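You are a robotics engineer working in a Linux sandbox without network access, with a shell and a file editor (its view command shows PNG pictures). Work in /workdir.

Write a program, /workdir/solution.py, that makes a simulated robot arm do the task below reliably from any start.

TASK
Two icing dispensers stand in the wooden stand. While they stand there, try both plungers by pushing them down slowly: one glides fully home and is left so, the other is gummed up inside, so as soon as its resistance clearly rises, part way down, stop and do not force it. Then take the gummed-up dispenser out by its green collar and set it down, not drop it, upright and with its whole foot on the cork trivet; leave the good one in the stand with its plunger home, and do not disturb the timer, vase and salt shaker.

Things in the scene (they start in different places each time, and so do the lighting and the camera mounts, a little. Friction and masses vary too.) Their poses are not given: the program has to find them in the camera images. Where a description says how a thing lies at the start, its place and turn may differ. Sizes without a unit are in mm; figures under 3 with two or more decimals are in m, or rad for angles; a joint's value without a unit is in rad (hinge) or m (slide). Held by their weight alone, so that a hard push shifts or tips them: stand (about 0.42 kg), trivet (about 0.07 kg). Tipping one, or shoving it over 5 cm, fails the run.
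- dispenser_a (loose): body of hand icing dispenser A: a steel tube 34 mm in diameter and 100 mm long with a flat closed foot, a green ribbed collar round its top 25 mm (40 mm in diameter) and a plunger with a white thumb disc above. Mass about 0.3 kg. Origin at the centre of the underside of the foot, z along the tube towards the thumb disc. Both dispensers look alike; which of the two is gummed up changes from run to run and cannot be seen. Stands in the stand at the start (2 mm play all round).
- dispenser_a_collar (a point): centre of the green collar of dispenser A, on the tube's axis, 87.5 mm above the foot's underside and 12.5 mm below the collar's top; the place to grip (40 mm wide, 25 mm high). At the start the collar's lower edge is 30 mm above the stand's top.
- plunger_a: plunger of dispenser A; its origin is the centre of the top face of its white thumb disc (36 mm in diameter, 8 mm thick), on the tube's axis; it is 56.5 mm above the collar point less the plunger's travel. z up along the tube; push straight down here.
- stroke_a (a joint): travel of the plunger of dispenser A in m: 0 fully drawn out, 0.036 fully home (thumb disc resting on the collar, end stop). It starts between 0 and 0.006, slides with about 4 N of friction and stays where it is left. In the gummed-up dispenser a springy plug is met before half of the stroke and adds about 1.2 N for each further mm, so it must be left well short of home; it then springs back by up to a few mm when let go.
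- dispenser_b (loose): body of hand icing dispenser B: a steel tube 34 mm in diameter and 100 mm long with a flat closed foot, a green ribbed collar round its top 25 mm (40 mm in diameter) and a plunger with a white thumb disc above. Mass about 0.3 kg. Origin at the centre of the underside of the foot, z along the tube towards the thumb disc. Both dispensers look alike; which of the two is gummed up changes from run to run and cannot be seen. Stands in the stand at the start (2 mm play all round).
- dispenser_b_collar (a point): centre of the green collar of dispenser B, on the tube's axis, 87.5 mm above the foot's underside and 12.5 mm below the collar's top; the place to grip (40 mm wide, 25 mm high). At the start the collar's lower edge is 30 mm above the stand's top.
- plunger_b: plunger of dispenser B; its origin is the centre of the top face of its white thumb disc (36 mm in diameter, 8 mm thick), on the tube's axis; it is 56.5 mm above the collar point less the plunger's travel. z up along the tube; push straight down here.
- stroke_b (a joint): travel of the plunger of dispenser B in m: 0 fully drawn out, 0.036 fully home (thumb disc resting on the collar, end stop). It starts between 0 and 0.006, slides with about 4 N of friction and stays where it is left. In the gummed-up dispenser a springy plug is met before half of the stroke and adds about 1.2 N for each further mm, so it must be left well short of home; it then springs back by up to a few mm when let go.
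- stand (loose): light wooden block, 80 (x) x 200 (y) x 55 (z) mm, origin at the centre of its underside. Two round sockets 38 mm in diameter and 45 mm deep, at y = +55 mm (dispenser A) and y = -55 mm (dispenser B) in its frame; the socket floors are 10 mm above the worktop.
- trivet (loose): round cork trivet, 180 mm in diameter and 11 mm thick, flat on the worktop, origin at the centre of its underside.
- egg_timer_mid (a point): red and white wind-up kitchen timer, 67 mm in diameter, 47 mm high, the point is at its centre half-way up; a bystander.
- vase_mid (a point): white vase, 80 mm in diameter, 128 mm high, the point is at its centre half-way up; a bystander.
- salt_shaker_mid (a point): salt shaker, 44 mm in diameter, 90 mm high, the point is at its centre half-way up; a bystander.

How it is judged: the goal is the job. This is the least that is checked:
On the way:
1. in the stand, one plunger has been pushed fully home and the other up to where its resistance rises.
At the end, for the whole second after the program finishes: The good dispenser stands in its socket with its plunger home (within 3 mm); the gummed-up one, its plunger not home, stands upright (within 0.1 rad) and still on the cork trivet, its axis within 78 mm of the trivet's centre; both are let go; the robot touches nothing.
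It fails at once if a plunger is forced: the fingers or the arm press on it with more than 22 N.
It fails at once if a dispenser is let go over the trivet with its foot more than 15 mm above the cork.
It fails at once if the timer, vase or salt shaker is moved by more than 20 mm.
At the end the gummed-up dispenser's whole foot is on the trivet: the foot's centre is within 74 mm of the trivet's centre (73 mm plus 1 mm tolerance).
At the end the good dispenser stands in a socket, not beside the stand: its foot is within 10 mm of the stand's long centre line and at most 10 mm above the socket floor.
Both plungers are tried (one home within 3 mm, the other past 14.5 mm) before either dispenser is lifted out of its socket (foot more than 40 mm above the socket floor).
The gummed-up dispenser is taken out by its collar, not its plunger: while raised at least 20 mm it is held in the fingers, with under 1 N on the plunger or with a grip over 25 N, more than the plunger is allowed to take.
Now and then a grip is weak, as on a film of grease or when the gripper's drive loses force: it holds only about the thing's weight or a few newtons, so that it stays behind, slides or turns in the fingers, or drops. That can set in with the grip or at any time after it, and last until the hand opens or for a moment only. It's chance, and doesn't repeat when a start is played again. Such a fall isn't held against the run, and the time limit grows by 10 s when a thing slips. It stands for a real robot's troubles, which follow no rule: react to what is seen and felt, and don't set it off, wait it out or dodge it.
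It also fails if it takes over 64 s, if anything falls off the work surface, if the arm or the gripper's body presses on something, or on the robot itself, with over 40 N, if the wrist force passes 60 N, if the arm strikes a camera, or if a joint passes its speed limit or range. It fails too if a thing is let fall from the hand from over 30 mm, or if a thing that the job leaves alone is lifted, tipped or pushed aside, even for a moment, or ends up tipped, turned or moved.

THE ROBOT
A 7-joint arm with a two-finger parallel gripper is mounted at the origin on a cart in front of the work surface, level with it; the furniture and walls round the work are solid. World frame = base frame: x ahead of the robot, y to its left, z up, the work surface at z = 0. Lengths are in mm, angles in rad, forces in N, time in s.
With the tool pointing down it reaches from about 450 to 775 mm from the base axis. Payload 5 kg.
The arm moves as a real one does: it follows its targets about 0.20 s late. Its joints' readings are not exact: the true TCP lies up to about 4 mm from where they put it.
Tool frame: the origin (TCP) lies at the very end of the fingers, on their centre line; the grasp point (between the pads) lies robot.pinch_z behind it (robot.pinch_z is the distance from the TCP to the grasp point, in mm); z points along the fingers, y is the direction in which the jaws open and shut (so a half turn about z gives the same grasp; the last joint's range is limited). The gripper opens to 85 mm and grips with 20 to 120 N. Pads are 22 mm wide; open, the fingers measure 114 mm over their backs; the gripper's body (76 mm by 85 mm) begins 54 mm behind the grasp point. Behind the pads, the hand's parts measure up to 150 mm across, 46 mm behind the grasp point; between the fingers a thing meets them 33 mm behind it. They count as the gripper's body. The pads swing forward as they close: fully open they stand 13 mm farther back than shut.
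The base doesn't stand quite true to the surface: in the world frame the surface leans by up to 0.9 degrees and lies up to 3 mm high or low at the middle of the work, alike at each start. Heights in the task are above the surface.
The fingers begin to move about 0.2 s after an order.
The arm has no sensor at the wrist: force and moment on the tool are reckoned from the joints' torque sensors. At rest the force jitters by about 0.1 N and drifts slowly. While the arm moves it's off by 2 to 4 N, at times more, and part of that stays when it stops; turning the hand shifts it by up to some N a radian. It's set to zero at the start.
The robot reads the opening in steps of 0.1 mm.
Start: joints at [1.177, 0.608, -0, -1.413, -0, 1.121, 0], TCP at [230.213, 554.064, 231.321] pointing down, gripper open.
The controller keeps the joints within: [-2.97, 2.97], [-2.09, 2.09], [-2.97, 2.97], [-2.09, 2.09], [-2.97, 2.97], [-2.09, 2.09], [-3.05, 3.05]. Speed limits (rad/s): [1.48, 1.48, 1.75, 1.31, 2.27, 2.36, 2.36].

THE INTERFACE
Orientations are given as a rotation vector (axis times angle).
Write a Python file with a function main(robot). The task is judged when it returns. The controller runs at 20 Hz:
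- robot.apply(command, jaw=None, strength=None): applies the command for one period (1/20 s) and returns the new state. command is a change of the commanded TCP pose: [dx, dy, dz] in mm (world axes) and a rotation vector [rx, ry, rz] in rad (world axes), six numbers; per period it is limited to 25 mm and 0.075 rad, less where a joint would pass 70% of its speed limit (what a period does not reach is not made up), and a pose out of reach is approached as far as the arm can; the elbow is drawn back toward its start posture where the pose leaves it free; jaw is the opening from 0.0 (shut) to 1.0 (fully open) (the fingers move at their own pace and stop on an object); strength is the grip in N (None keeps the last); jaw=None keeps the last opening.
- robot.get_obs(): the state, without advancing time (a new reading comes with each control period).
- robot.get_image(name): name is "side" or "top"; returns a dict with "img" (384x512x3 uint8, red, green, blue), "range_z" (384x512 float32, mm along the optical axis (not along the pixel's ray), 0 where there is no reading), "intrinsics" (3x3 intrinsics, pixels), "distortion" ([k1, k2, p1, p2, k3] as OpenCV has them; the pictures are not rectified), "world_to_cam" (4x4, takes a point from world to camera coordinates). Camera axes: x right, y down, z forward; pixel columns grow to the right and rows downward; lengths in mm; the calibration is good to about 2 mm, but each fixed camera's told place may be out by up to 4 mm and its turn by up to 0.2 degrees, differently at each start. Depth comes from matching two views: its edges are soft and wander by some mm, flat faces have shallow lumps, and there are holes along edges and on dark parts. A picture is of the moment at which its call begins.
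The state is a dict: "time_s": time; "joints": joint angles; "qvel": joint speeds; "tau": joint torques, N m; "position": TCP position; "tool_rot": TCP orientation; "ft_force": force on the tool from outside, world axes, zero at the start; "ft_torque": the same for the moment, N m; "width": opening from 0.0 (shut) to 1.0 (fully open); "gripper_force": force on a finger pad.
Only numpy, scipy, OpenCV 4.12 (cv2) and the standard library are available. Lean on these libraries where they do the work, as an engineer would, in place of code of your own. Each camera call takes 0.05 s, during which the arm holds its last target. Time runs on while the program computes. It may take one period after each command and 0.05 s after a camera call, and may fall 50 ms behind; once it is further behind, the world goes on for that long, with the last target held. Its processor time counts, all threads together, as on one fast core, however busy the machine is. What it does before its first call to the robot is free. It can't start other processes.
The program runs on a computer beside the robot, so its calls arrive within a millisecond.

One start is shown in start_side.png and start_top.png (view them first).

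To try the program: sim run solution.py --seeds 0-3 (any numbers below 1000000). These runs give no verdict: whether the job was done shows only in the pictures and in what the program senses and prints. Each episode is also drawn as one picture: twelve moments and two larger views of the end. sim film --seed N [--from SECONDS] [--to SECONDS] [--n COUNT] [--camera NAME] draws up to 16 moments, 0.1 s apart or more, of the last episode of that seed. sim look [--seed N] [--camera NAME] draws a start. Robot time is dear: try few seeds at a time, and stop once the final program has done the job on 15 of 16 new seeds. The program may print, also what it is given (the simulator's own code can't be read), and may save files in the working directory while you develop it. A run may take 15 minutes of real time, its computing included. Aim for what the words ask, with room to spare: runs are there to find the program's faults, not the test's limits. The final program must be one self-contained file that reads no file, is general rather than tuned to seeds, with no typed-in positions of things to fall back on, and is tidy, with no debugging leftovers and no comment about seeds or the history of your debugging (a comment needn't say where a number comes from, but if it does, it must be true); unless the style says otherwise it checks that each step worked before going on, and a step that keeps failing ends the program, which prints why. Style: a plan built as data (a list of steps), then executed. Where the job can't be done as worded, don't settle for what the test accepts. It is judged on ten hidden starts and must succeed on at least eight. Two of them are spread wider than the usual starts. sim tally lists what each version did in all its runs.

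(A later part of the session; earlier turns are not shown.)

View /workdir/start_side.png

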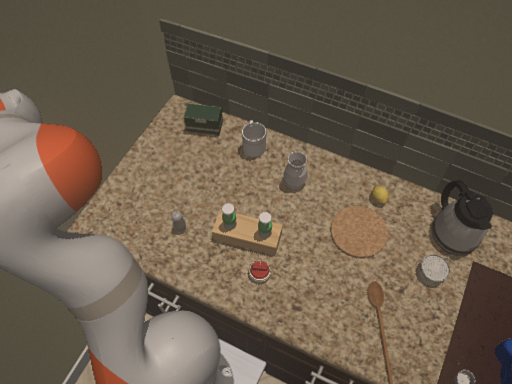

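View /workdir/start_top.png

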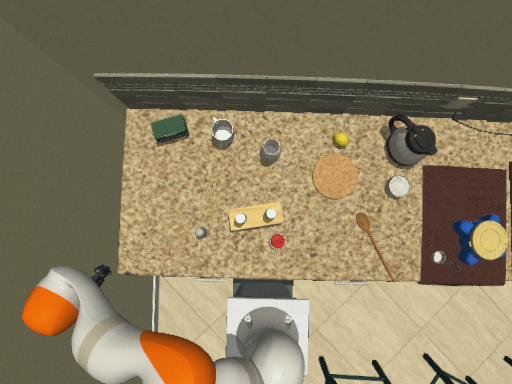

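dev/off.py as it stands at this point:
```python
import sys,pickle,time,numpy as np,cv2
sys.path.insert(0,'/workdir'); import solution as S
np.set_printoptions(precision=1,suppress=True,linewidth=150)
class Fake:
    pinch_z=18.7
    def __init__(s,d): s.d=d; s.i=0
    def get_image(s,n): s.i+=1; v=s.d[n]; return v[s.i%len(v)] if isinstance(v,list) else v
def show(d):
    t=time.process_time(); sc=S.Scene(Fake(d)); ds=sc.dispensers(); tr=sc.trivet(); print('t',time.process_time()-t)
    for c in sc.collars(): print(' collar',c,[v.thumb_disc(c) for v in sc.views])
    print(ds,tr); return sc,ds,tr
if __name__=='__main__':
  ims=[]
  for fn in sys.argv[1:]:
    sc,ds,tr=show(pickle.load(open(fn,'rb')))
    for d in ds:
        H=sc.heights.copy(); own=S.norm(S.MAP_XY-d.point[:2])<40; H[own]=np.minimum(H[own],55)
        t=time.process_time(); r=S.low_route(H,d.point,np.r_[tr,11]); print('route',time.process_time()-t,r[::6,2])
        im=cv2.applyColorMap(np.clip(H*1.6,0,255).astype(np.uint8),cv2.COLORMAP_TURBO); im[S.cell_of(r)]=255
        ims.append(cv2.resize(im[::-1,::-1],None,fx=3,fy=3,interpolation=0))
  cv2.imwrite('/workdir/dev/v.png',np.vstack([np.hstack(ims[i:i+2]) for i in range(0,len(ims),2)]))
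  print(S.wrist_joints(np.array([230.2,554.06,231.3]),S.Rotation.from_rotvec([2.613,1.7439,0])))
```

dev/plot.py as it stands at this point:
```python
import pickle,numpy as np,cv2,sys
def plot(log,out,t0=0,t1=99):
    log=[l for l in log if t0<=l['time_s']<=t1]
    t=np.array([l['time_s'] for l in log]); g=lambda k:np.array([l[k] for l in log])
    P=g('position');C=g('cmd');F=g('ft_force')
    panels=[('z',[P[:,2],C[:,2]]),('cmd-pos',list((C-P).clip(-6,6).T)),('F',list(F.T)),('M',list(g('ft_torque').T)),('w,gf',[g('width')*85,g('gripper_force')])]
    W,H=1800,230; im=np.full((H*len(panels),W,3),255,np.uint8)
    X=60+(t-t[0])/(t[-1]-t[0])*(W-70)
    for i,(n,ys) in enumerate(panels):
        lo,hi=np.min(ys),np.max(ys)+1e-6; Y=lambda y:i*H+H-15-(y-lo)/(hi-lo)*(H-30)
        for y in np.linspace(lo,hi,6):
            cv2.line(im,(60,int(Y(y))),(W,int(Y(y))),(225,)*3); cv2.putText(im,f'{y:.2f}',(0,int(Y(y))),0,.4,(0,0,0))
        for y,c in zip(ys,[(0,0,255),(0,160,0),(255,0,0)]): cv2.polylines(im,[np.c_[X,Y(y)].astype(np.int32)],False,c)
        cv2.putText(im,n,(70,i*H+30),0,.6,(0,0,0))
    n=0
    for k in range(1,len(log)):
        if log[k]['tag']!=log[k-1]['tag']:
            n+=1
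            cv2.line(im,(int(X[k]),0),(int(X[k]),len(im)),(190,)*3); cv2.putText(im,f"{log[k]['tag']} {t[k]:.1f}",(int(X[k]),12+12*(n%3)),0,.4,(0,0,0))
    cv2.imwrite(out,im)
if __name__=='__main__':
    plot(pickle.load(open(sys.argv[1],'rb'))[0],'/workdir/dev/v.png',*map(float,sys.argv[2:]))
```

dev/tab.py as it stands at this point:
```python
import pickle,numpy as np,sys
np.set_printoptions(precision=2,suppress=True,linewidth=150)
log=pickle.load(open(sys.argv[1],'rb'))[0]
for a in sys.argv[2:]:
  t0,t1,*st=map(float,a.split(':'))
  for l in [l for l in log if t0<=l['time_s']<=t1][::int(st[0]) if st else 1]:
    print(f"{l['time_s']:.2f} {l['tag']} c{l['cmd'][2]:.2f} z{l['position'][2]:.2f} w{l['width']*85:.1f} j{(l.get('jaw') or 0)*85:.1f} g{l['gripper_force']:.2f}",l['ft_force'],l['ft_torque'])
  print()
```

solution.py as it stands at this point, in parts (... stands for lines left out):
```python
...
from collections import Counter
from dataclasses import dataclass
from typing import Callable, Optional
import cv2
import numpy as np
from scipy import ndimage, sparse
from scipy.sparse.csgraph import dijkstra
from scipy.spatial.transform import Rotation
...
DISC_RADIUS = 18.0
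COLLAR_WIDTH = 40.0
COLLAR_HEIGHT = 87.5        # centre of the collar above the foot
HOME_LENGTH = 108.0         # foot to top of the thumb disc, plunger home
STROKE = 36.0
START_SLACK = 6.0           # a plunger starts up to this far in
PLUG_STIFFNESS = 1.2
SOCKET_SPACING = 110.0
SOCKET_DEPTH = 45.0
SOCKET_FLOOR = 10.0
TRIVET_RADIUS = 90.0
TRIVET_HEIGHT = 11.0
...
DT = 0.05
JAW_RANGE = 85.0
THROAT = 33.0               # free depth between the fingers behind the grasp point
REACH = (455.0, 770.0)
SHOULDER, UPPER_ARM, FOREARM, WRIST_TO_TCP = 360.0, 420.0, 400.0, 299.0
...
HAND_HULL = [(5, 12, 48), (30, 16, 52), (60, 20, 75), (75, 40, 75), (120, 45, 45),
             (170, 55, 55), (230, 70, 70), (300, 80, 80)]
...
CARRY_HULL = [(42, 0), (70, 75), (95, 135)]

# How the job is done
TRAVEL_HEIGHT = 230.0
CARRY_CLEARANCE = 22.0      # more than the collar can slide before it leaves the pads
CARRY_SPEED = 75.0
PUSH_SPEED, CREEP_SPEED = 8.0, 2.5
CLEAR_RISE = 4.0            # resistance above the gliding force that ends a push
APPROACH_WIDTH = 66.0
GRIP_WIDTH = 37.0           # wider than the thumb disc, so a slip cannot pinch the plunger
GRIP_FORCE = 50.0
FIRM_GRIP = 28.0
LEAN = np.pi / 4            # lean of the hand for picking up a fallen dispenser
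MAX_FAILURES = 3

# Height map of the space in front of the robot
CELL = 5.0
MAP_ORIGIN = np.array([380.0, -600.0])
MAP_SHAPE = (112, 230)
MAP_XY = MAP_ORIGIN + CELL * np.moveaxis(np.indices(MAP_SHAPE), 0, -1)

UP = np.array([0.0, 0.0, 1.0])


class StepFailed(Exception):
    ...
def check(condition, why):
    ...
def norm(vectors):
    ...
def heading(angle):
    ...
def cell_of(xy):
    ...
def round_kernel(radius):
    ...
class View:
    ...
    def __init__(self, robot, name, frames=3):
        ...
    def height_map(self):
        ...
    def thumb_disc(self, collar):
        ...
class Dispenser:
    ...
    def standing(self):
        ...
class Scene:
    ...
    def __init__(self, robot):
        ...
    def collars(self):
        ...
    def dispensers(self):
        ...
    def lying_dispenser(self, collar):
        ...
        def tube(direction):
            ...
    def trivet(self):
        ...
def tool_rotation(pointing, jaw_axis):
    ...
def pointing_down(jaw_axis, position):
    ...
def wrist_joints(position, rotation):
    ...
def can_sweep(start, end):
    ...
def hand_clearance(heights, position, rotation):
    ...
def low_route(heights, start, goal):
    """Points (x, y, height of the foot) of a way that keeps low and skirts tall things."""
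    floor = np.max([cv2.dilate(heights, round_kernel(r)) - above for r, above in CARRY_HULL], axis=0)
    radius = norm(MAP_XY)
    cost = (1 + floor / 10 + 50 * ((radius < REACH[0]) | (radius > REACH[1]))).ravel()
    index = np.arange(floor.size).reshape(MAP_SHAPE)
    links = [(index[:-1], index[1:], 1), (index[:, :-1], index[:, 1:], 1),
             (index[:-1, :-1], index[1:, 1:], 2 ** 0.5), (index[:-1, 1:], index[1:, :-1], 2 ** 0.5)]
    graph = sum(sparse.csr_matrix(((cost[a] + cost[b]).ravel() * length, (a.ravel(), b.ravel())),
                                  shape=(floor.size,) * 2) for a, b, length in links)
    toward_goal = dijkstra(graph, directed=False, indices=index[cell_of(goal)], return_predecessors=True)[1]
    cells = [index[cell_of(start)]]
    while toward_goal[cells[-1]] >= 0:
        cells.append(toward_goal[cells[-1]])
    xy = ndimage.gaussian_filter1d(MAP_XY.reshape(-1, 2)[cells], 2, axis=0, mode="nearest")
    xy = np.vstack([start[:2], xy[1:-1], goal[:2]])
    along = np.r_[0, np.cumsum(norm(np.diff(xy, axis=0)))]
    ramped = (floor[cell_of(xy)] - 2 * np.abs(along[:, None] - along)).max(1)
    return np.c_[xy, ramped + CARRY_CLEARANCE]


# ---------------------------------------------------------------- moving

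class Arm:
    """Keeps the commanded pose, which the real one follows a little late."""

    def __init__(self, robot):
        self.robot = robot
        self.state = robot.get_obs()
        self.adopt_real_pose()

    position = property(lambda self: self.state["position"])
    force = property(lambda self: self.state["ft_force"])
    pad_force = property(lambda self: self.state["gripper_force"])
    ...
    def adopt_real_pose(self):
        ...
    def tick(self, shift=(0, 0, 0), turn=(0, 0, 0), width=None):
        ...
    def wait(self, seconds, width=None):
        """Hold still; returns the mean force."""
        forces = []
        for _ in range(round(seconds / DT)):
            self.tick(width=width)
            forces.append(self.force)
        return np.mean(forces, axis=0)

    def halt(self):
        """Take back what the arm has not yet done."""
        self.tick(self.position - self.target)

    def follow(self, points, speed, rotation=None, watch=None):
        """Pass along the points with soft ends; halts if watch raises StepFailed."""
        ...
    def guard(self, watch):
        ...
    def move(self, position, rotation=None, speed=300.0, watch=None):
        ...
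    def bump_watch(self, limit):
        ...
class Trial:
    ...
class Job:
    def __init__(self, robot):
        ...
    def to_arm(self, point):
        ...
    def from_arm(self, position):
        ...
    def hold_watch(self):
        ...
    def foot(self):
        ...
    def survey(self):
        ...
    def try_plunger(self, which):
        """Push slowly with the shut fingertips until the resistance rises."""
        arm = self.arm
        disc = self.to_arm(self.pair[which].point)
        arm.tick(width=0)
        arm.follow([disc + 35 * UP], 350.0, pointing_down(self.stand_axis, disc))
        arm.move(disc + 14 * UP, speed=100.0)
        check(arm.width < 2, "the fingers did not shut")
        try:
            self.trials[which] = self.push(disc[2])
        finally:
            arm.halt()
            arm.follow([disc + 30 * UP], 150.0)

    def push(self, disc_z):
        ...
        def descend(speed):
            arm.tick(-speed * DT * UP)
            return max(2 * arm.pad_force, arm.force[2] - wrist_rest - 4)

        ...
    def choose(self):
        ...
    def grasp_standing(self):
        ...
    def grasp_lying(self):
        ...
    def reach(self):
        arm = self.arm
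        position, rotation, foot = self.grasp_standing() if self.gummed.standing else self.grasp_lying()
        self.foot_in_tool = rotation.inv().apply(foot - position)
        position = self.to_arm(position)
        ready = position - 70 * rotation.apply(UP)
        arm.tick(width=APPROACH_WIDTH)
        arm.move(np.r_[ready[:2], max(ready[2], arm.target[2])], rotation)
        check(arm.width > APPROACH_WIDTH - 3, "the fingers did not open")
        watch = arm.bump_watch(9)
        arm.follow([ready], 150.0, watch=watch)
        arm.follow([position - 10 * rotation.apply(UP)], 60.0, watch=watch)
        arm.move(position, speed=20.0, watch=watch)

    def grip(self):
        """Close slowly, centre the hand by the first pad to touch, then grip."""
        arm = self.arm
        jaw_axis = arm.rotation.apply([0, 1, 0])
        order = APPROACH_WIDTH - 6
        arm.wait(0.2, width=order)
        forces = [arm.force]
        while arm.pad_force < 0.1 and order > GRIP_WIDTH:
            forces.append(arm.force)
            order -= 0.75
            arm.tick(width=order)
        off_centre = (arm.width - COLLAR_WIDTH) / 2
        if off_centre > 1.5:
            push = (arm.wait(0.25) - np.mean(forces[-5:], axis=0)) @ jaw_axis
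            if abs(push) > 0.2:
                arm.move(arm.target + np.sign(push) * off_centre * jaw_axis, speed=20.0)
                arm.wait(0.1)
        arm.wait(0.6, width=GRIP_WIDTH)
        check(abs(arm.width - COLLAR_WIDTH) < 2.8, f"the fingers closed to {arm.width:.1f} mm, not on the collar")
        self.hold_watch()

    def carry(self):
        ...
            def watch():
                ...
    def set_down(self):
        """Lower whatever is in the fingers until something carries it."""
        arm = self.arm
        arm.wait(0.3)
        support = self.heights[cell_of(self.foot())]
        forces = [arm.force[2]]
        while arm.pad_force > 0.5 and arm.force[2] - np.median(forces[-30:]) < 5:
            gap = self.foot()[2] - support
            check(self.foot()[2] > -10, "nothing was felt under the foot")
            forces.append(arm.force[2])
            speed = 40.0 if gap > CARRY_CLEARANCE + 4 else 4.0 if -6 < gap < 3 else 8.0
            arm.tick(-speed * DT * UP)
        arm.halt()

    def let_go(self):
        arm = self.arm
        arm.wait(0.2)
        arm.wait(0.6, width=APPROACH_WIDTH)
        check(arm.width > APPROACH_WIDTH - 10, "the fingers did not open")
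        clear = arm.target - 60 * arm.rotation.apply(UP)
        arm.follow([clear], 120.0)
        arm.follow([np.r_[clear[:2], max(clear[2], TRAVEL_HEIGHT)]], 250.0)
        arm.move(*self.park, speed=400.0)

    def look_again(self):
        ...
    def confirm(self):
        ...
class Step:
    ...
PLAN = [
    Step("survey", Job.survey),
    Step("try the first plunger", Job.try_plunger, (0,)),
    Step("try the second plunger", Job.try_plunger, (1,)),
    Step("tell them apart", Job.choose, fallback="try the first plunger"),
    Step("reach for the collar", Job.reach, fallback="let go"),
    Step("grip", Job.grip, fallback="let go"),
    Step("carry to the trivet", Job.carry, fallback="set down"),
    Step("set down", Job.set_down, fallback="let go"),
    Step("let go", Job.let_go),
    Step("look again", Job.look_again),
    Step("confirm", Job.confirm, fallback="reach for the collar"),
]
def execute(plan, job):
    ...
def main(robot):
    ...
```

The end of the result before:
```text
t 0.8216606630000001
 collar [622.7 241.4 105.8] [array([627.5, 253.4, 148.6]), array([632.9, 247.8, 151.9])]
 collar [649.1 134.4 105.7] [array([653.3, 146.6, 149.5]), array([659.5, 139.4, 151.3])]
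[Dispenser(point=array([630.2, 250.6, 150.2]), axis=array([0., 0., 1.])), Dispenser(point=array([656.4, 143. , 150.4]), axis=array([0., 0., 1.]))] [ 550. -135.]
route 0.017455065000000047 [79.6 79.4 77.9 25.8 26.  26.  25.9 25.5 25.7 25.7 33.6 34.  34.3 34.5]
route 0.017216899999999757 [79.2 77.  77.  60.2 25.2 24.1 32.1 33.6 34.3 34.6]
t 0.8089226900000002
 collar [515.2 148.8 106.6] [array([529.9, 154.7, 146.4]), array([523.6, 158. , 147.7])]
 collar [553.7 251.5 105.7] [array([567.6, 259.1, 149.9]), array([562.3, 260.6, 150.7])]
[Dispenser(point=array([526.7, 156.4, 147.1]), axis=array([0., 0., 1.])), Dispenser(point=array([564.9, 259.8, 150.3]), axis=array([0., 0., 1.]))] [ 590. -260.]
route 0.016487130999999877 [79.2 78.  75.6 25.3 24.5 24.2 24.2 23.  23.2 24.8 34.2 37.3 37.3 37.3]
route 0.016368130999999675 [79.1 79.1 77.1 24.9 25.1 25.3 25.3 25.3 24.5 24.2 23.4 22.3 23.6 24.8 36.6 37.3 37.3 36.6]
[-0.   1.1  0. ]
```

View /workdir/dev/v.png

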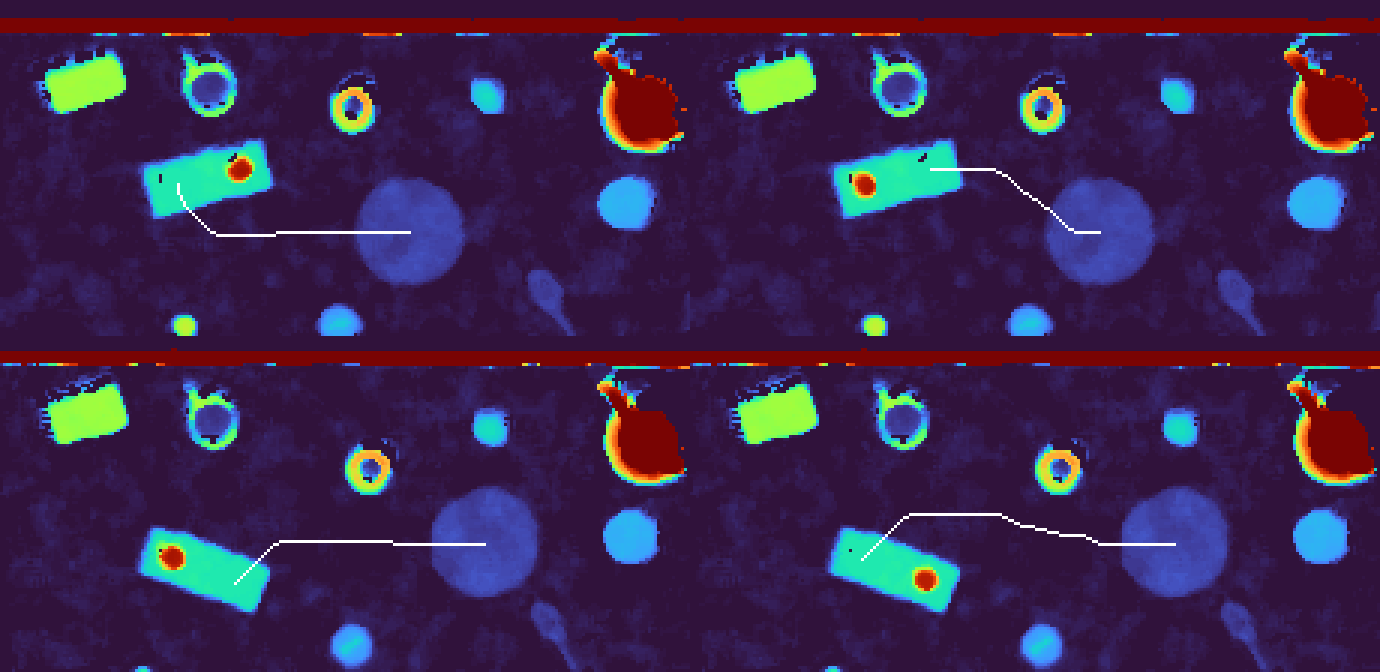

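```bash
cd /workdir; sed -i 's/np.array(\[380.0, -600.0\])/np.array([340.0, -600.0])/; s/MAP_SHAPE = (112, 230)/MAP_SHAPE = (120, 230)/' solution.py
cd dev; cat > prof.py <<'E'
from off import *
import cProfile,pstats
d=pickle.load(open('cap0.pkl','rb'))
cProfile.run('show(d)','/tmp/p'); pstats.Stats('/tmp/p').sort_stats('tottime').print_stats(6)
E
OPENBLAS_NUM_THREADS=1 python3 prof.py | tail -22
cat > mk.py <<'E'
import sys
src=open('/workdir/solution.py').read()
extra=open(sys.argv[1]).read() if len(sys.argv)>1 else ''
open('/workdir/dev/logged.py','w').write(src+'''
import pickle,os,time
INJECT=None
'''+extra+'''
class Spy:
    def __init__(s,r): s.r=r; s.pinch_z=r.pinch_z; s.log=[]; s.pics=[]; s.tag=''; s.job=None
    def get_obs(s): return s.r.get_obs()
    def get_image(s,n):
        f=s.r.get_image(n); s.pics.append((n,f)); return f
    def apply(s,c,jaw=None,strength=None):
        if INJECT: jaw=INJECT(s,jaw)
        o=s.r.apply(c,jaw=jaw,strength=strength); s.log.append(dict(o,cmd=s.job.arm.target+c[:3],tag=s.tag,jaw=jaw)); return o
def main(robot):
    spy=Spy(robot); job=spy.job=Job(spy)
    def tagged(st):
        def f(*a): spy.tag=st.name; return st.action(*a)
        return Step(st.name,f,st.args,st.fallback)
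    try: execute([tagged(s) for s in PLAN],job)
    finally:
        fn='/workdir/dev/log_%d_%d.pkl'%(time.time()%100000,os.getpid()); pickle.dump((spy.log,spy.pics),open(fn,'wb')); print(fn)
        print(job.pair,job.trivet,job.z_offset,getattr(job,'length',0))
''')
E
python3 mk.py; cd ..; sim run dev/logged.py --seeds 1-2
```

```text
t 0.24266342800000001
 collar [622.7 241.4 105.8] [array([627.5, 253.4, 148.6]), array([632.9, 247.8, 151.8])]
 collar [649.1 134.4 105.7] [array([653.3, 146.6, 149.5]), array([659.5, 139.4, 151.3])]
[Dispenser(point=array([630.2, 250.6, 150.2]), axis=array([0., 0., 1.])), Dispenser(point=array([656.4, 143. , 150.4]), axis=array([0., 0., 1.]))] [ 550. -135.]
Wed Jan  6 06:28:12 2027    /tmp/p

         5286 function calls (5254 primitive calls) in 0.262 seconds

   Ordered by: internal time
   List reduced from 214 to 6 due to restriction <6>

   ncalls  tottime  percall  cumtime  percall filename:lineno(function)
        2    0.082    0.041    0.166    0.083 /workdir/solution.py:96(__init__)
        2    0.037    0.019    0.037    0.019 {undistortPoints}
        2    0.034    0.017    0.034    0.017 {filter2D}
      235    0.025    0.000    0.025    0.000 {method 'reduce' of 'numpy.ufunc' objects}
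        8    0.013    0.002    0.037    0.005 /workdir/solution.py:130(thumb_disc)


seed 1: ran (45.31 s, 0.21 s of it while the program computed)
  peaks (forces smoothed over 0.04 s; joint_speed as a share of its limit): {'wrist_N': 9.67, 'joint_speed': 0.53}
  printed:
      0.0 s  survey
      0.0 s  try the first plunger
      end stop after 31.6 mm, 6.0 N against 3.7 N gliding
     10.0 s  try the second plunger
      plug after 14.1 mm, 7.9 N against 3.7 N gliding
     15.2 s  tell them apart
     15.2 s  reach for the collar
      failed: the fingers did not open
     15.7 s  let go
     20.0 s  look again
     20.0 s  confirm
      failed: the gummed-up dispenser does not stand on the trivet
     20.0 s  reach for the collar
     25.8 s  grip
     28.0 s  carry to the trivet
     35.0 s  set down
     38.7 s  let go
     43.6 s  look again
     43.6 s  confirm
      it stands 2 mm from the trivet's centre
    Done.
    /workdir/dev/log_16969_1171.pkl
    [Dispenser(point=array([630.20560455, 250.58824295, 150.22246999]), axis=array([0., 0., 1.])), Dispenser(point=array([656.43028805, 143.01008691, 150.39669781]), axis=array([0., 0., 1.]))] [ 550. -135.] 0.2028709837882019 126.7585964823594
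seed 2: ran (45.78 s, 0.13 s of it while the program computed)
  peaks (forces smoothed over 0.04 s; joint_speed as a share of its limit): {'wrist_N': 12.57, 'joint_speed': 0.53}
  printed:
      0.0 s  survey
      0.0 s  try the first plunger
      end stop after 30.3 mm, 7.2 N against 3.7 N gliding
     10.3 s  try the second plunger
      plug after 14.9 mm, 8.0 N against 3.7 N gliding
     15.9 s  tell them apart
     15.9 s  reach for the collar
      failed: the fingers did not open
     16.4 s  let go
     21.1 s  look again
     21.1 s  confirm
      failed: the gummed-up dispenser does not stand on the trivet
     21.1 s  reach for the collar
     26.9 s  grip
     28.8 s  carry to the trivet
     34.5 s  set down
     39.0 s  let go
     44.1 s  look again
     44.1 s  confirm
      it stands 5 mm from the trivet's centre
    Done.
    /workdir/dev/log_16987_1172.pkl
    [Dispenser(point=array([607.73118329, 133.19338523, 149.01297041]), axis=array([0., 0., 1.])), Dispenser(point=array([574.50229062,  28.43790905, 149.96391861]), axis=array([0., 0., 1.]))] [ 590. -185.] -3.923044104852437 127.22763390596171
seed 1 drawn, picture: /workdir/pics/film_5_1.png
seed 2 drawn, picture: /workdir/pics/film_5_2.png
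2 run
```

View /workdir/pics/film_5_2.png

```bash
cd /workdir/dev; python3 plot.py log_16969_1171.pkl; python3 tab.py log_16969_1171.pkl 26.5:28 38.2:39.4;  python3 tab.py log_16987_1172.pkl 27.5:28.8 38.6:39.5
```

View /workdir/dev/v.png

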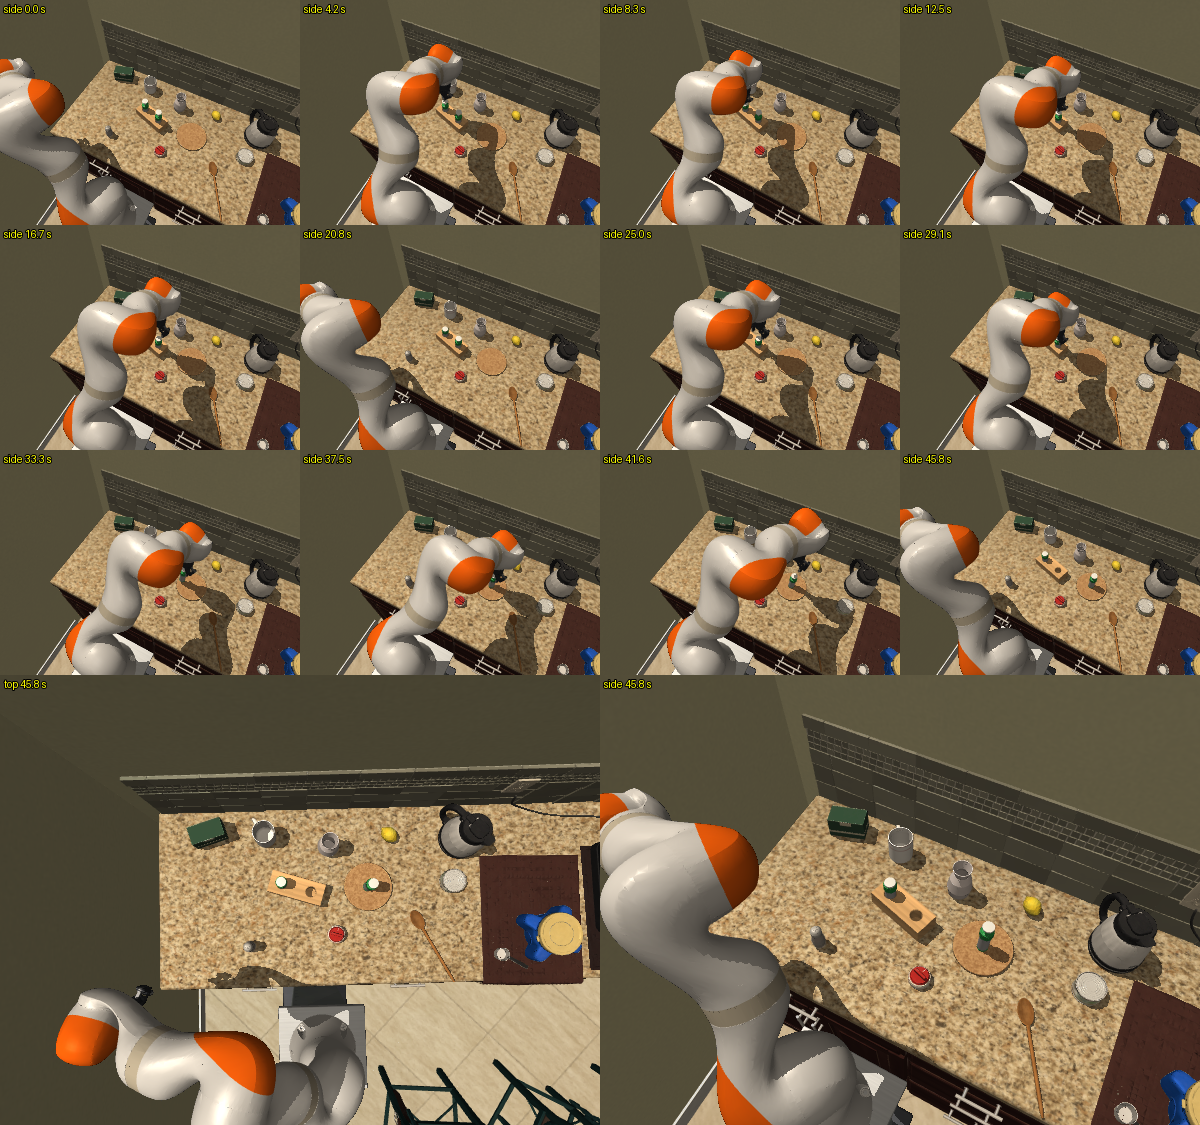

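```text
26.53 grip c86.41 z86.42 w54.7 j51.7 g0.00 [-1.4   0.71 -0.28] [0.03 0.05 0.08]
26.58 grip c86.41 z86.41 w54.0 j51.0 g0.00 [-1.12  0.87 -0.13] [0.01 0.06 0.06]
26.63 grip c86.41 z86.42 w53.2 j50.2 g0.00 [-1.36  0.94 -0.24] [0.02 0.06 0.07]
26.68 grip c86.41 z86.41 w52.5 j49.5 g0.00 [-1.18  1.   -0.  ] [0.03 0.05 0.07]
26.73 grip c86.41 z86.45 w51.8 j48.8 g0.00 [-1.27  0.84 -0.19] [0.02 0.05 0.07]
26.78 grip c86.41 z86.41 w51.0 j48.0 g0.00 [-1.21  1.01 -0.25] [0.01 0.05 0.06]
26.83 grip c86.41 z86.42 w50.3 j47.2 g0.00 [-1.28  0.96 -0.19] [0.03 0.03 0.06]
26.88 grip c86.41 z86.42 w49.5 j46.5 g0.00 [-1.22  0.75 -0.3 ] [0.02 0.06 0.06]
26.93 grip c86.41 z86.41 w48.8 j45.8 g0.00 [-1.25  0.75 -0.18] [0.02 0.04 0.07]
26.98 grip c86.41 z86.42 w48.0 j45.0 g0.00 [-1.3   0.87 -0.19] [0.01 0.06 0.06]
27.03 grip c86.41 z86.42 w47.3 j44.2 g0.00 [-1.29  0.96 -0.19] [0.03 0.04 0.06]
27.08 grip c86.41 z86.41 w46.5 j43.5 g0.00 [-1.15  0.69 -0.25] [0.01 0.06 0.06]
27.13 grip c86.41 z86.40 w45.8 j42.8 g0.00 [-1.13  0.79 -0.19] [0.02 0.06 0.06]
27.18 grip c86.41 z86.43 w45.0 j42.0 g0.00 [-1.29  0.74 -0.31] [0.02 0.05 0.06]
27.23 grip c86.41 z86.42 w44.3 j41.2 g0.00 [-1.03  0.6  -0.29] [0.01 0.05 0.05]
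27.28 grip c86.41 z86.41 w43.6 j40.5 g0.00 [-1.3   0.66 -0.3 ] [0.02 0.05 0.06]
27.33 grip c86.41 z86.43 w42.8 j39.8 g0.00 [-1.24  0.7  -0.3 ] [0.02 0.06 0.07]
27.38 grip c86.41 z86.43 w42.1 j39.0 g0.23 [-1.06  0.55 -0.07] [-0.09  0.07  0.07]
27.43 grip c86.41 z86.42 w41.3 j37.0 g0.14 [-1.24  0.51 -0.27] [-0.05  0.06  0.08]
27.48 grip c86.41 z86.42 w40.6 j37.0 g0.08 [-1.19  0.29 -0.5 ] [-0.05  0.08  0.03]
27.53 grip c86.41 z86.44 w39.8 j37.0 g2.01 [-1.38  0.08  0.23] [-0.2   0.04  0.04]
27.58 grip c86.41 z86.52 w39.3 j37.0 g13.89 [-1.45 -0.24  1.45] [-0.24  0.05  0.06]
27.63 grip c86.41 z86.70 w38.2 j37.0 g49.45 [-1.56 -0.57  4.84] [-0.27  0.14  0.06]
27.68 grip c86.41 z86.68 w38.2 j37.0 g49.46 [-1.76 -0.92  5.73] [-0.32  0.11  0.04]
27.73 grip c86.41 z86.69 w38.2 j37.0 g49.46 [-1.63 -0.88  5.54] [-0.33  0.1   0.05]
27.78 grip c86.41 z86.67 w38.2 j37.0 g49.46 [-1.59 -0.71  5.59] [-0.31  0.1   0.05]
27.83 grip c86.41 z86.68 w38.2 j37.0 g49.46 [-1.4  -0.75  5.53] [-0.31  0.1   0.07]
27.88 grip c86.41 z86.69 w38.2 j37.0 g49.46 [-1.27 -0.68  5.65] [-0.3   0.11  0.06]
27.93 grip c86.41 z86.68 w38.2 j37.0 g49.46 [-1.43 -0.66  5.56] [-0.31  0.11  0.07]
27.98 grip c86.41 z86.68 w38.2 j37.0 g49.46 [-1.49 -0.84  5.61] [-0.29  0.12  0.06]

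38.23 set down c89.29 z90.78 w38.2 j0.0 g50.44 [-0.77  1.13 -3.37] [0.02 0.05 0.09]
38.28 set down c89.09 z90.37 w38.2 j0.0 g50.44 [ 0.29  0.63 -2.97] [-0.    0.    0.06]
38.33 set down c88.89 z89.97 w38.2 j0.0 g50.44 [-0.53 -0.11 -3.57] [-0.01  0.07 -0.02]
38.38 set down c88.69 z89.65 w38.2 j0.0 g50.44 [ 0.   -0.81 -3.36] [-0.04  0.05 -0.08]
38.43 set down c88.49 z89.37 w38.2 j0.0 g50.44 [-0.28 -1.47 -3.59] [-0.05  0.06 -0.14]
38.48 set down c88.29 z89.09 w38.2 j0.0 g50.44 [-0.42 -0.57 -3.27] [-0.02  0.04 -0.05]
38.53 set down c88.09 z88.86 w38.2 j0.0 g50.44 [-0.76 -0.33 -3.17] [-0.01  0.04 -0.04]
38.58 set down c87.89 z88.64 w38.2 j0.0 g50.70 [-1.03 -0.11  0.26] [ 0.04  0.06 -0.01]
38.63 set down c87.69 z88.55 w38.2 j0.0 g51.15 [-0.61  0.05  5.58] [ 0.15  0.11 -0.02]
38.68 set down c88.55 z88.49 w38.2 j0.0 g51.58 [-1.19  0.67 10.44] [0.24 0.21 0.03]
38.73 let go c88.55 z88.48 w38.2 j0.0 g51.57 [-1.27  0.75 10.39] [0.28 0.23 0.03]
38.78 let go c88.55 z88.51 w38.2 j0.0 g51.46 [-1.27  0.7   7.82] [0.22 0.2  0.03]
38.83 let go c88.55 z88.55 w38.2 j0.0 g51.24 [-1.2   0.72  6.17] [0.2  0.18 0.04]
38.88 let go c88.55 z88.58 w38.2 j0.0 g51.05 [-1.09  0.49  4.91] [0.15 0.15 0.03]
38.93 let go c88.55 z88.60 w38.2 j66.0 g50.92 [-0.92  0.56  4.12] [0.12 0.13 0.02]
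38.98 let go c88.55 z88.60 w38.2 j66.0 g50.86 [-0.75  0.43  3.48] [0.11 0.12 0.01]
39.03 let go c88.55 z88.59 w38.2 j66.0 g50.83 [-0.94  0.52  3.13] [0.1  0.11 0.02]
39.08 let go c88.55 z88.59 w38.2 j66.0 g50.81 [-1.    0.38  2.74] [0.09 0.09 0.01]
39.13 let go c88.55 z88.55 w44.1 j66.0 g0.00 [-0.55  0.74  0.72] [ 0.01 -0.06  0.06]
39.18 let go c88.55 z88.56 w51.3 j66.0 g0.00 [-0.46  0.82  0.97] [ 0.   -0.05  0.07]
39.23 let go c88.55 z88.54 w58.7 j66.0 g0.00 [-0.51  0.81  0.64] [ 0.01 -0.05  0.06]
39.28 let go c88.55 z88.56 w65.2 j66.0 g0.00 [-0.57  0.77  0.81] [ 0.02 -0.05  0.05]
39.33 let go c88.55 z88.55 w65.9 j66.0 g0.00 [-0.4   0.83  0.84] [ 0.   -0.05  0.06]
39.38 let go c88.55 z88.55 w66.0 j66.0 g0.00 [-0.21  0.84  0.53] [ 0.02 -0.05  0.06]

27.51 grip c86.34 z86.34 w56.2 j53.2 g0.00 [-2.7  -2.89  0.74] [ 0.05 -0.08 -0.09]
27.56 grip c86.34 z86.33 w55.5 j52.5 g0.00 [-2.64 -3.3   0.72] [ 0.08 -0.07 -0.08]
27.61 grip c86.34 z86.33 w54.7 j51.7 g0.00 [-2.45 -3.07  0.95] [ 0.07 -0.07 -0.09]
27.66 grip c86.34 z86.34 w54.0 j51.0 g0.00 [-2.34 -2.94  0.88] [ 0.06 -0.07 -0.07]
27.71 grip c86.34 z86.34 w53.2 j50.2 g0.00 [-2.35 -2.97  0.79] [ 0.06 -0.07 -0.07]
27.76 grip c86.34 z86.33 w52.5 j49.5 g0.00 [-2.35 -2.85  0.92] [ 0.05 -0.05 -0.08]
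27.81 grip c86.34 z86.33 w51.8 j48.8 g0.00 [-2.28 -3.08  0.83] [ 0.05 -0.08 -0.07]
27.86 grip c86.34 z86.33 w51.0 j48.0 g0.00 [-2.16 -2.88  0.79] [ 0.05 -0.08 -0.08]
27.91 grip c86.34 z86.33 w50.3 j47.2 g0.00 [-2.48 -2.94  1.25] [ 0.06 -0.07 -0.08]
27.96 grip c86.34 z86.34 w49.5 j46.5 g0.25 [-2.32 -3.29  1.27] [-0.07 -0.03 -0.08]
28.01 grip c86.34 z86.34 w48.8 j0.0 g0.09 [-2.05 -2.98  0.9 ] [ 0.01 -0.06 -0.07]
28.06 grip c86.34 z86.34 w48.0 j0.0 g0.18 [-2.17 -2.97  0.66] [-0.03 -0.04 -0.07]
28.11 grip c86.34 z86.36 w47.3 j0.0 g0.26 [-2.09 -3.09  1.16] [-0.08 -0.   -0.06]
28.16 grip c86.34 z86.35 w46.5 j0.0 g0.30 [-1.93 -3.09  0.89] [-0.1   0.02 -0.05]
28.21 grip c86.34 z86.35 w46.5 j0.0 g0.42 [-1.99 -3.14  1.35] [-0.15  0.03 -0.06]
28.26 grip c86.34 z86.35 w46.5 j37.0 g0.41 [-2.02 -3.02  1.42] [-0.15  0.   -0.06]
28.31 grip c86.34 z86.34 w46.5 j37.0 g0.39 [-2.11 -3.05  1.32] [-0.12 -0.01 -0.05]
28.36 grip c86.34 z86.35 w46.5 j37.0 g0.39 [-2.04 -2.96  1.17] [-0.13  0.   -0.05]
28.41 grip c86.34 z86.34 w46.5 j37.0 g0.39 [-1.94 -2.94  1.34] [-0.14  0.   -0.06]
28.46 grip c86.34 z86.42 w40.7 j37.0 g2.55 [-1.82 -9.08  6.41] [-1.14  0.31  0.03]
28.51 grip c86.34 z86.66 w38.3 j37.0 g48.79 [-2.93 -6.09 10.94] [-0.63  0.39  0.02]
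28.56 grip c86.34 z86.65 w38.3 j37.0 g48.93 [-2.63 -6.21 11.46] [-0.65  0.36  0.03]
28.61 grip c86.34 z86.66 w38.3 j37.0 g48.93 [-2.58 -6.17 11.26] [-0.65  0.36  0.04]
28.66 grip c86.34 z86.67 w38.3 j37.0 g48.93 [-2.47 -6.42 11.22] [-0.64  0.37  0.03]
28.71 grip c86.34 z86.67 w38.3 j37.0 g48.93 [-2.6  -6.51 11.35] [-0.63  0.36  0.02]
28.76 grip c86.34 z86.65 w38.3 j37.0 g48.93 [-2.54 -6.06 11.25] [-0.63  0.35  0.02]

38.61 set down c87.92 z88.58 w38.2 j0.0 g50.54 [-1.39 -1.69 -2.58] [ 0.02 -0.04 -0.05]
38.66 set down c87.72 z88.37 w38.2 j0.0 g50.54 [-1.32 -1.24 -2.87] [ 0.01 -0.04 -0.05]
38.71 set down c87.52 z88.17 w38.2 j0.0 g50.54 [-1.19 -1.57 -2.44] [-0.03 -0.01 -0.03]
38.76 set down c87.32 z87.97 w38.2 j0.0 g50.54 [-1.34 -0.92 -2.52] [-0.04 -0.01 -0.06]
38.81 set down c87.12 z87.77 w38.2 j0.0 g50.54 [-0.61 -0.4  -2.46] [-0.05 -0.01 -0.04]
38.86 set down c86.92 z87.57 w38.2 j0.0 g50.84 [-1.56 -0.59  0.59] [-0.09  0.03 -0.07]
38.91 set down c86.72 z87.48 w38.2 j0.0 g51.19 [-1.66 -0.79  4.34] [-0.07  0.06 -0.09]
38.96 set down c87.48 z87.42 w38.2 j0.0 g51.53 [-1.46 -0.6   7.77] [-0.06  0.15 -0.04]
39.01 let go c87.48 z87.42 w38.2 j0.0 g51.53 [-1.69 -0.18  7.83] [-0.05  0.18 -0.07]
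39.06 let go c87.48 z87.43 w38.2 j0.0 g51.43 [-1.93 -0.23  5.94] [-0.03  0.16 -0.07]
39.11 let go c87.48 z87.48 w38.2 j0.0 g51.34 [-1.68 -0.31  4.65] [-0.01  0.12 -0.05]
39.16 let go c87.48 z87.50 w38.2 j0.0 g51.28 [-1.74 -0.27  3.73] [-0.02  0.14 -0.07]
39.21 let go c87.48 z87.51 w38.2 j66.0 g51.24 [-1.83 -0.33  3.25] [-0.03  0.1  -0.07]
39.26 let go c87.48 z87.51 w38.2 j66.0 g51.21 [-1.72 -0.27  2.76] [-0.02  0.09 -0.08]
39.31 let go c87.48 z87.53 w38.2 j66.0 g51.19 [-1.79 -0.4   2.61] [ 0.    0.07 -0.09]
39.36 let go c87.48 z87.54 w38.2 j66.0 g51.17 [-1.71 -0.72  2.29] [ 0.    0.07 -0.07]
39.41 let go c87.48 z87.46 w44.1 j66.0 g0.00 [-1.09 -1.01  0.62] [-0.01 -0.02 -0.06]
39.46 let go c87.48 z87.46 w51.4 j66.0 g0.00 [-0.97 -0.97  0.29] [ 0.   -0.02 -0.04]
```

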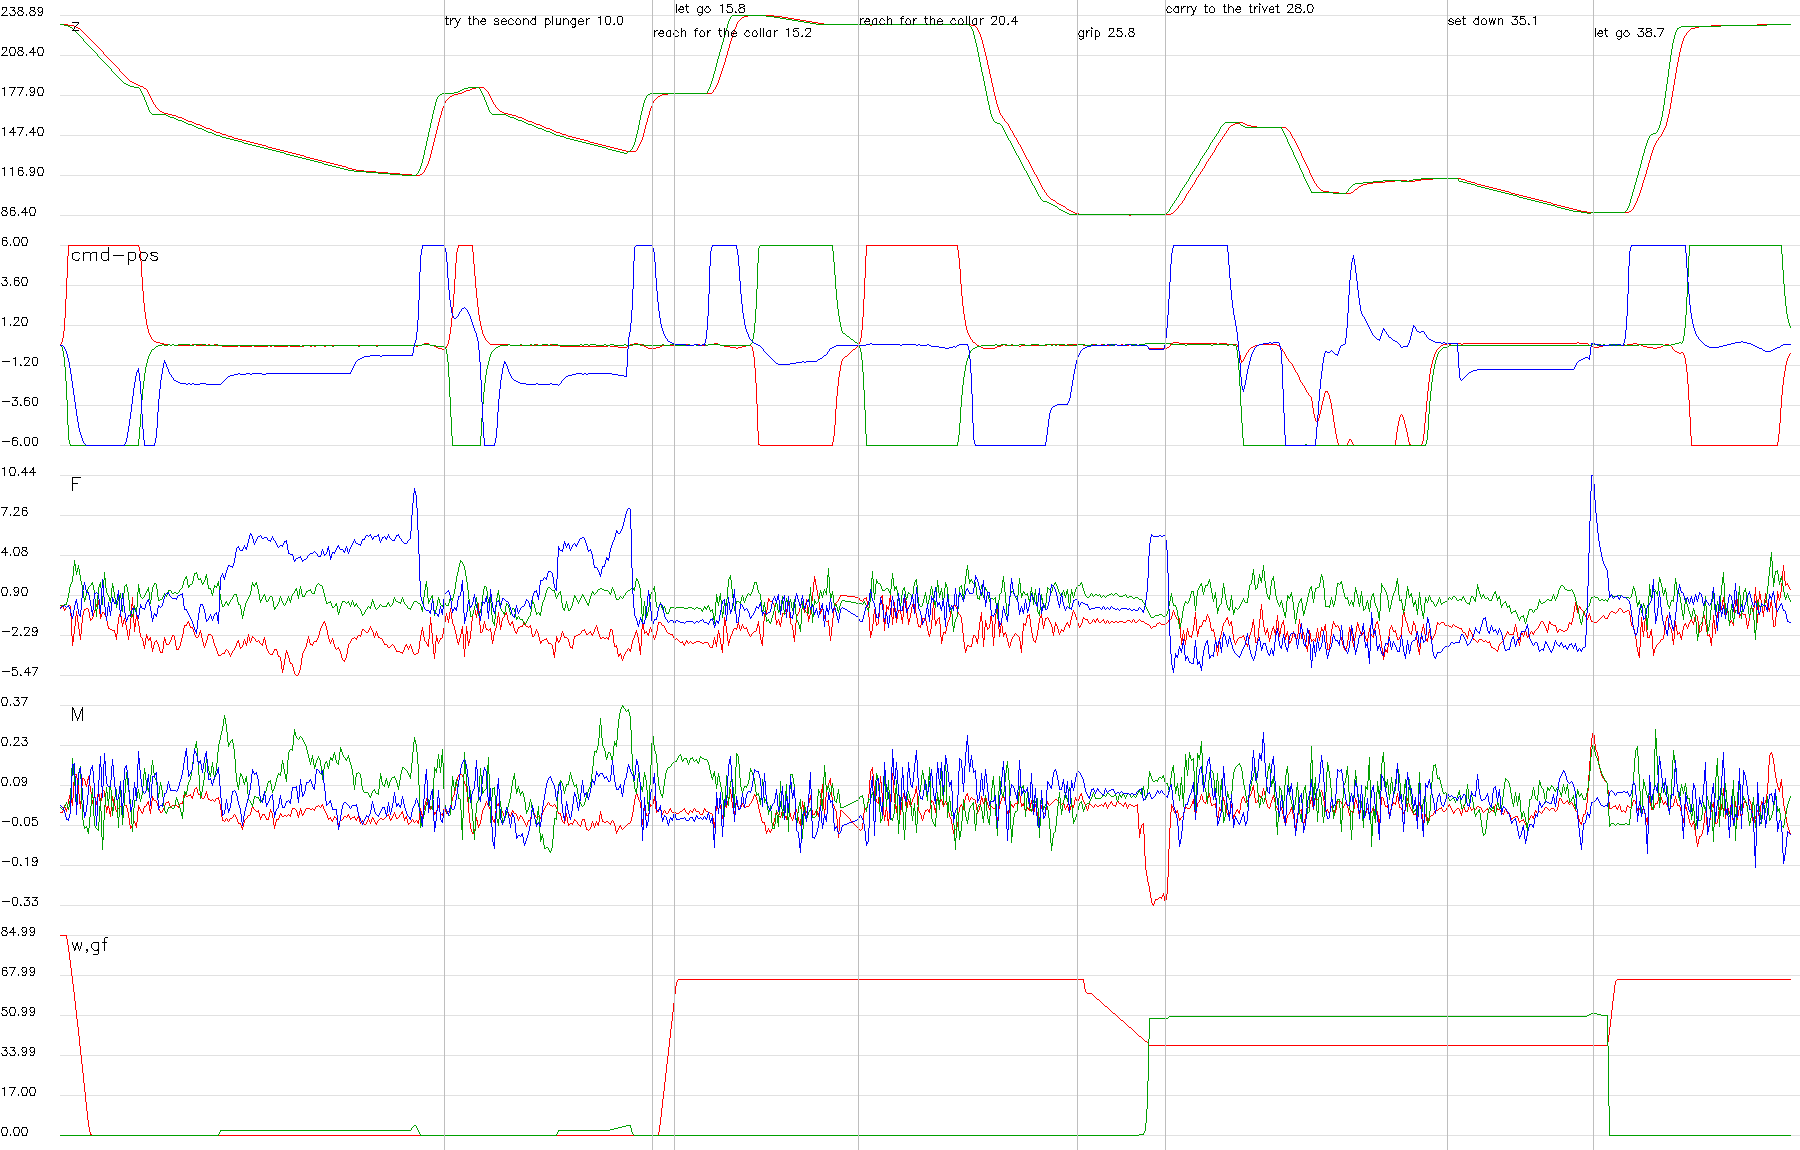

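```bash
cd /workdir; cat > dev/ed1.py <<'E'
p='/workdir/solution.py'; s=open(p).read()
def rep(a,b):
    global s
    assert s.count(a)==1,a
    s=s.replace(a,b)
rep('''    pad_force = property''','''    moment = property(lambda self: self.state["ft_torque"])
    pad_force = property''')
rep('''        """Hold still; returns the mean force."""
        forces = []
        for _ in range(round(seconds / DT)):
            self.tick(width=width)
            forces.append(self.force)
        return np.mean(forces, axis=0)
''','''        for _ in range(round(seconds / DT)):
            self.tick(width=width)

    def set_fingers(self, width):
        """Open or shut the empty hand and make sure of it."""
        for _ in range(30):
            self.tick(width=width)
            if abs(self.width - width) < 2:
                return
        raise StepFailed(f"the fingers stay at {self.width:.0f} mm instead of {width:.0f} mm")
''')
rep('''        check(arm.width < 2, "the fingers did not shut")
''','''        arm.set_fingers(0)
''')
rep('''            return max(2 * arm.pad_force, arm.force[2] - wrist_rest - 4)
''','''            check(arm.force[2] - wrist_rest < 15, "the hand ran into something")
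            return 2 * arm.pad_force
''')
rep('CLEAR_RISE = 4.0 ','CLEAR_RISE = 4.5 ')
rep('''        check(arm.width > APPROACH_WIDTH - 3, "the fingers did not open")
''','''        arm.set_fingers(APPROACH_WIDTH)
''')
rep('''        arm.wait(0.6, width=APPROACH_WIDTH)
        check(arm.width > APPROACH_WIDTH - 10, "the fingers did not open")
''','''        arm.set_fingers(APPROACH_WIDTH)
''')
rep('''        order = APPROACH_WIDTH - 6
        arm.wait(0.2, width=order)
        forces = [arm.force]
        while arm.pad_force < 0.1 and order > GRIP_WIDTH:
            forces.append(arm.force)
''','''        order = APPROACH_WIDTH - 3
        arm.wait(0.2, width=order)
        moments = [arm.moment]
        while arm.pad_force < 0.1 and order > GRIP_WIDTH:
            moments.append(arm.moment)
''')
rep('''            push = (arm.wait(0.25) - np.mean(forces[-5:], axis=0)) @ jaw_axis
            if abs(push) > 0.2:
                arm.move(arm.target + np.sign(push) * off_centre * jaw_axis, speed=20.0)
                arm.wait(0.1)
''','''            # Which pad it is shows in the moment; the force is too small to tell.
            arm.wait(0.3)
            side = (arm.moment - np.mean(moments[-5:], axis=0)) @ arm.rotation.apply([-1, 0, 0])
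            if abs(side) > 0.03:
                print(f"  centring the hand by {np.sign(side) * off_centre:+.1f} mm")
                arm.move(arm.target + np.sign(side) * off_centre * jaw_axis, speed=20.0)
                arm.wait(0.1)
''')
rep('''        forces = [arm.force[2]]
        while arm.pad_force > 0.5 and arm.force[2] - np.median(forces[-30:]) < 5:
''','''        readings = [(arm.force[2], arm.pad_force)]
        while arm.pad_force > 0.5:
            # The wrist force wanders in motion, so a small rise needs the pads to confirm it.
            rise, pad_change = (arm.force[2], arm.pad_force) - np.median(readings[-30:], axis=0)
            if rise > 9 or (rise > 4 and abs(pad_change) > 0.2):
                break
''')
rep('''            forces.append(arm.force[2])
''','''            readings.append((arm.force[2], arm.pad_force))
''')
open(p,'w').write(s)
E
python3 dev/ed1.py; python3 dev/mk.py; sim run dev/logged.py --seeds 3-6 | grep -v '^ *[0-9.]* s  \(survey\|tell\|confirm\|look\)'
```

```text
seed 3: ran (41.21 s, 0.06 s of it while the program computed)
  peaks (forces smoothed over 0.04 s; joint_speed as a share of its limit): {'wrist_N': 11.01, 'joint_speed': 0.62}
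  printed:
      0.0 s  try the first plunger
      plug after 14.5 mm, 8.6 N against 3.7 N gliding
      7.2 s  try the second plunger
      end stop after 32.9 mm, 6.1 N against 3.7 N gliding
     16.4 s  reach for the collar
     20.1 s  grip
     22.4 s  carry to the trivet
     30.4 s  set down
     34.6 s  let go
      it stands 2 mm from the trivet's centre
    Done.
    /workdir/dev/log_17144_1262.pkl
    [Dispenser(point=array([611.68151209,  64.73437221, 150.44676284]), axis=array([0., 0., 1.])), Dispenser(point=array([627.9935002 , -43.81228538, 151.3241557 ]), axis=array([0., 0., 1.]))] [ 465. -215.] -1.131679247926968 127.08744487336224
seed 4: ran (51.83 s, 0.23 s of it while the program computed)
  peaks (forces smoothed over 0.04 s; joint_speed as a share of its limit): {'wrist_N': 8.63, 'joint_speed': 0.57}
  printed:
      0.0 s  try the first plunger
      end stop after 32.7 mm, 6.5 N against 3.7 N gliding
     10.2 s  try the second plunger
      plug after 15.0 mm, 8.3 N against 3.7 N gliding
     15.6 s  reach for the collar
     18.5 s  grip
      failed: the grip gave way (8 N on the pads)
     20.9 s  let go
      failed: the gummed-up dispenser does not stand on the trivet
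     25.0 s  reach for the collar
     30.4 s  grip
      centring the hand by +2.2 mm
     33.3 s  carry to the trivet
     41.0 s  set down
     45.4 s  let go
      it stands 3 mm from the trivet's centre
    Done.
    /workdir/dev/log_17185_1261.pkl
    [Dispenser(point=array([511.01982853, 306.08476608, 150.67537448]), axis=array([0., 0., 1.])), Dispenser(point=array([541.13583964, 198.95738372, 151.8145734 ]), axis=array([0., 0., 1.]))] [ 505. -155.] 0.8199865155695676 127.0081120426131
seed 5: ran (44.47 s, 0.07 s of it while the program computed)
  peaks (forces smoothed over 0.04 s; joint_speed as a share of its limit): {'wrist_N': 8.68, 'joint_speed': 0.59}
  printed:
      0.0 s  try the first plunger
      plug after 12.8 mm, 8.4 N against 3.7 N gliding
      7.2 s  try the second plunger
      end stop after 34.3 mm, 7.1 N against 3.7 N gliding
     17.2 s  reach for the collar
     20.8 s  grip
     23.4 s  carry to the trivet
     34.0 s  set down
     37.8 s  let go
      it stands 3 mm from the trivet's centre
    Done.
    /workdir/dev/log_17157_1266.pkl
    [Dispenser(point=array([663.27469833, 232.87476027, 149.16689092]), axis=array([0., 0., 1.])), Dispenser(point=array([647.02534851, 124.30658856, 152.9901678 ]), axis=array([0., 0., 1.]))] [ 590. -235.] -3.313046441234846 126.50422428983472
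seed 6: ran (43.91 s, 0.06 s of it while the program computed)
  peaks (forces smoothed over 0.04 s; joint_speed as a share of its limit): {'wrist_N': 8.9, 'joint_speed': 0.55}
  printed:
      0.0 s  try the first plunger
      plug after 14.8 mm, 8.3 N against 3.7 N gliding
      7.7 s  try the second plunger
      end stop after 35.2 mm, 7.3 N against 3.7 N gliding
     18.1 s  reach for the collar
     21.7 s  grip
     24.2 s  carry to the trivet
     33.9 s  set down
     37.6 s  let go
      it stands 2 mm from the trivet's centre
    Done.
    /workdir/dev/log_17156_1263.pkl
    [Dispenser(point=array([660.58432101, 268.63050278, 149.6867321 ]), axis=array([0., 0., 1.])), Dispenser(point=array([626.48392304, 163.87134349, 152.92135268]), axis=array([0., 0., 1.]))] [ 515. -125.] -5.510043549032545 126.57253996314404
seed 3 drawn, picture: /workdir/pics/film_9_3.png
seed 4 drawn, picture: /workdir/pics/film_9_4.png
seed 5 drawn, picture: /workdir/pics/film_9_5.png
seed 6 drawn, picture: /workdir/pics/film_9_6.png
4 run
```

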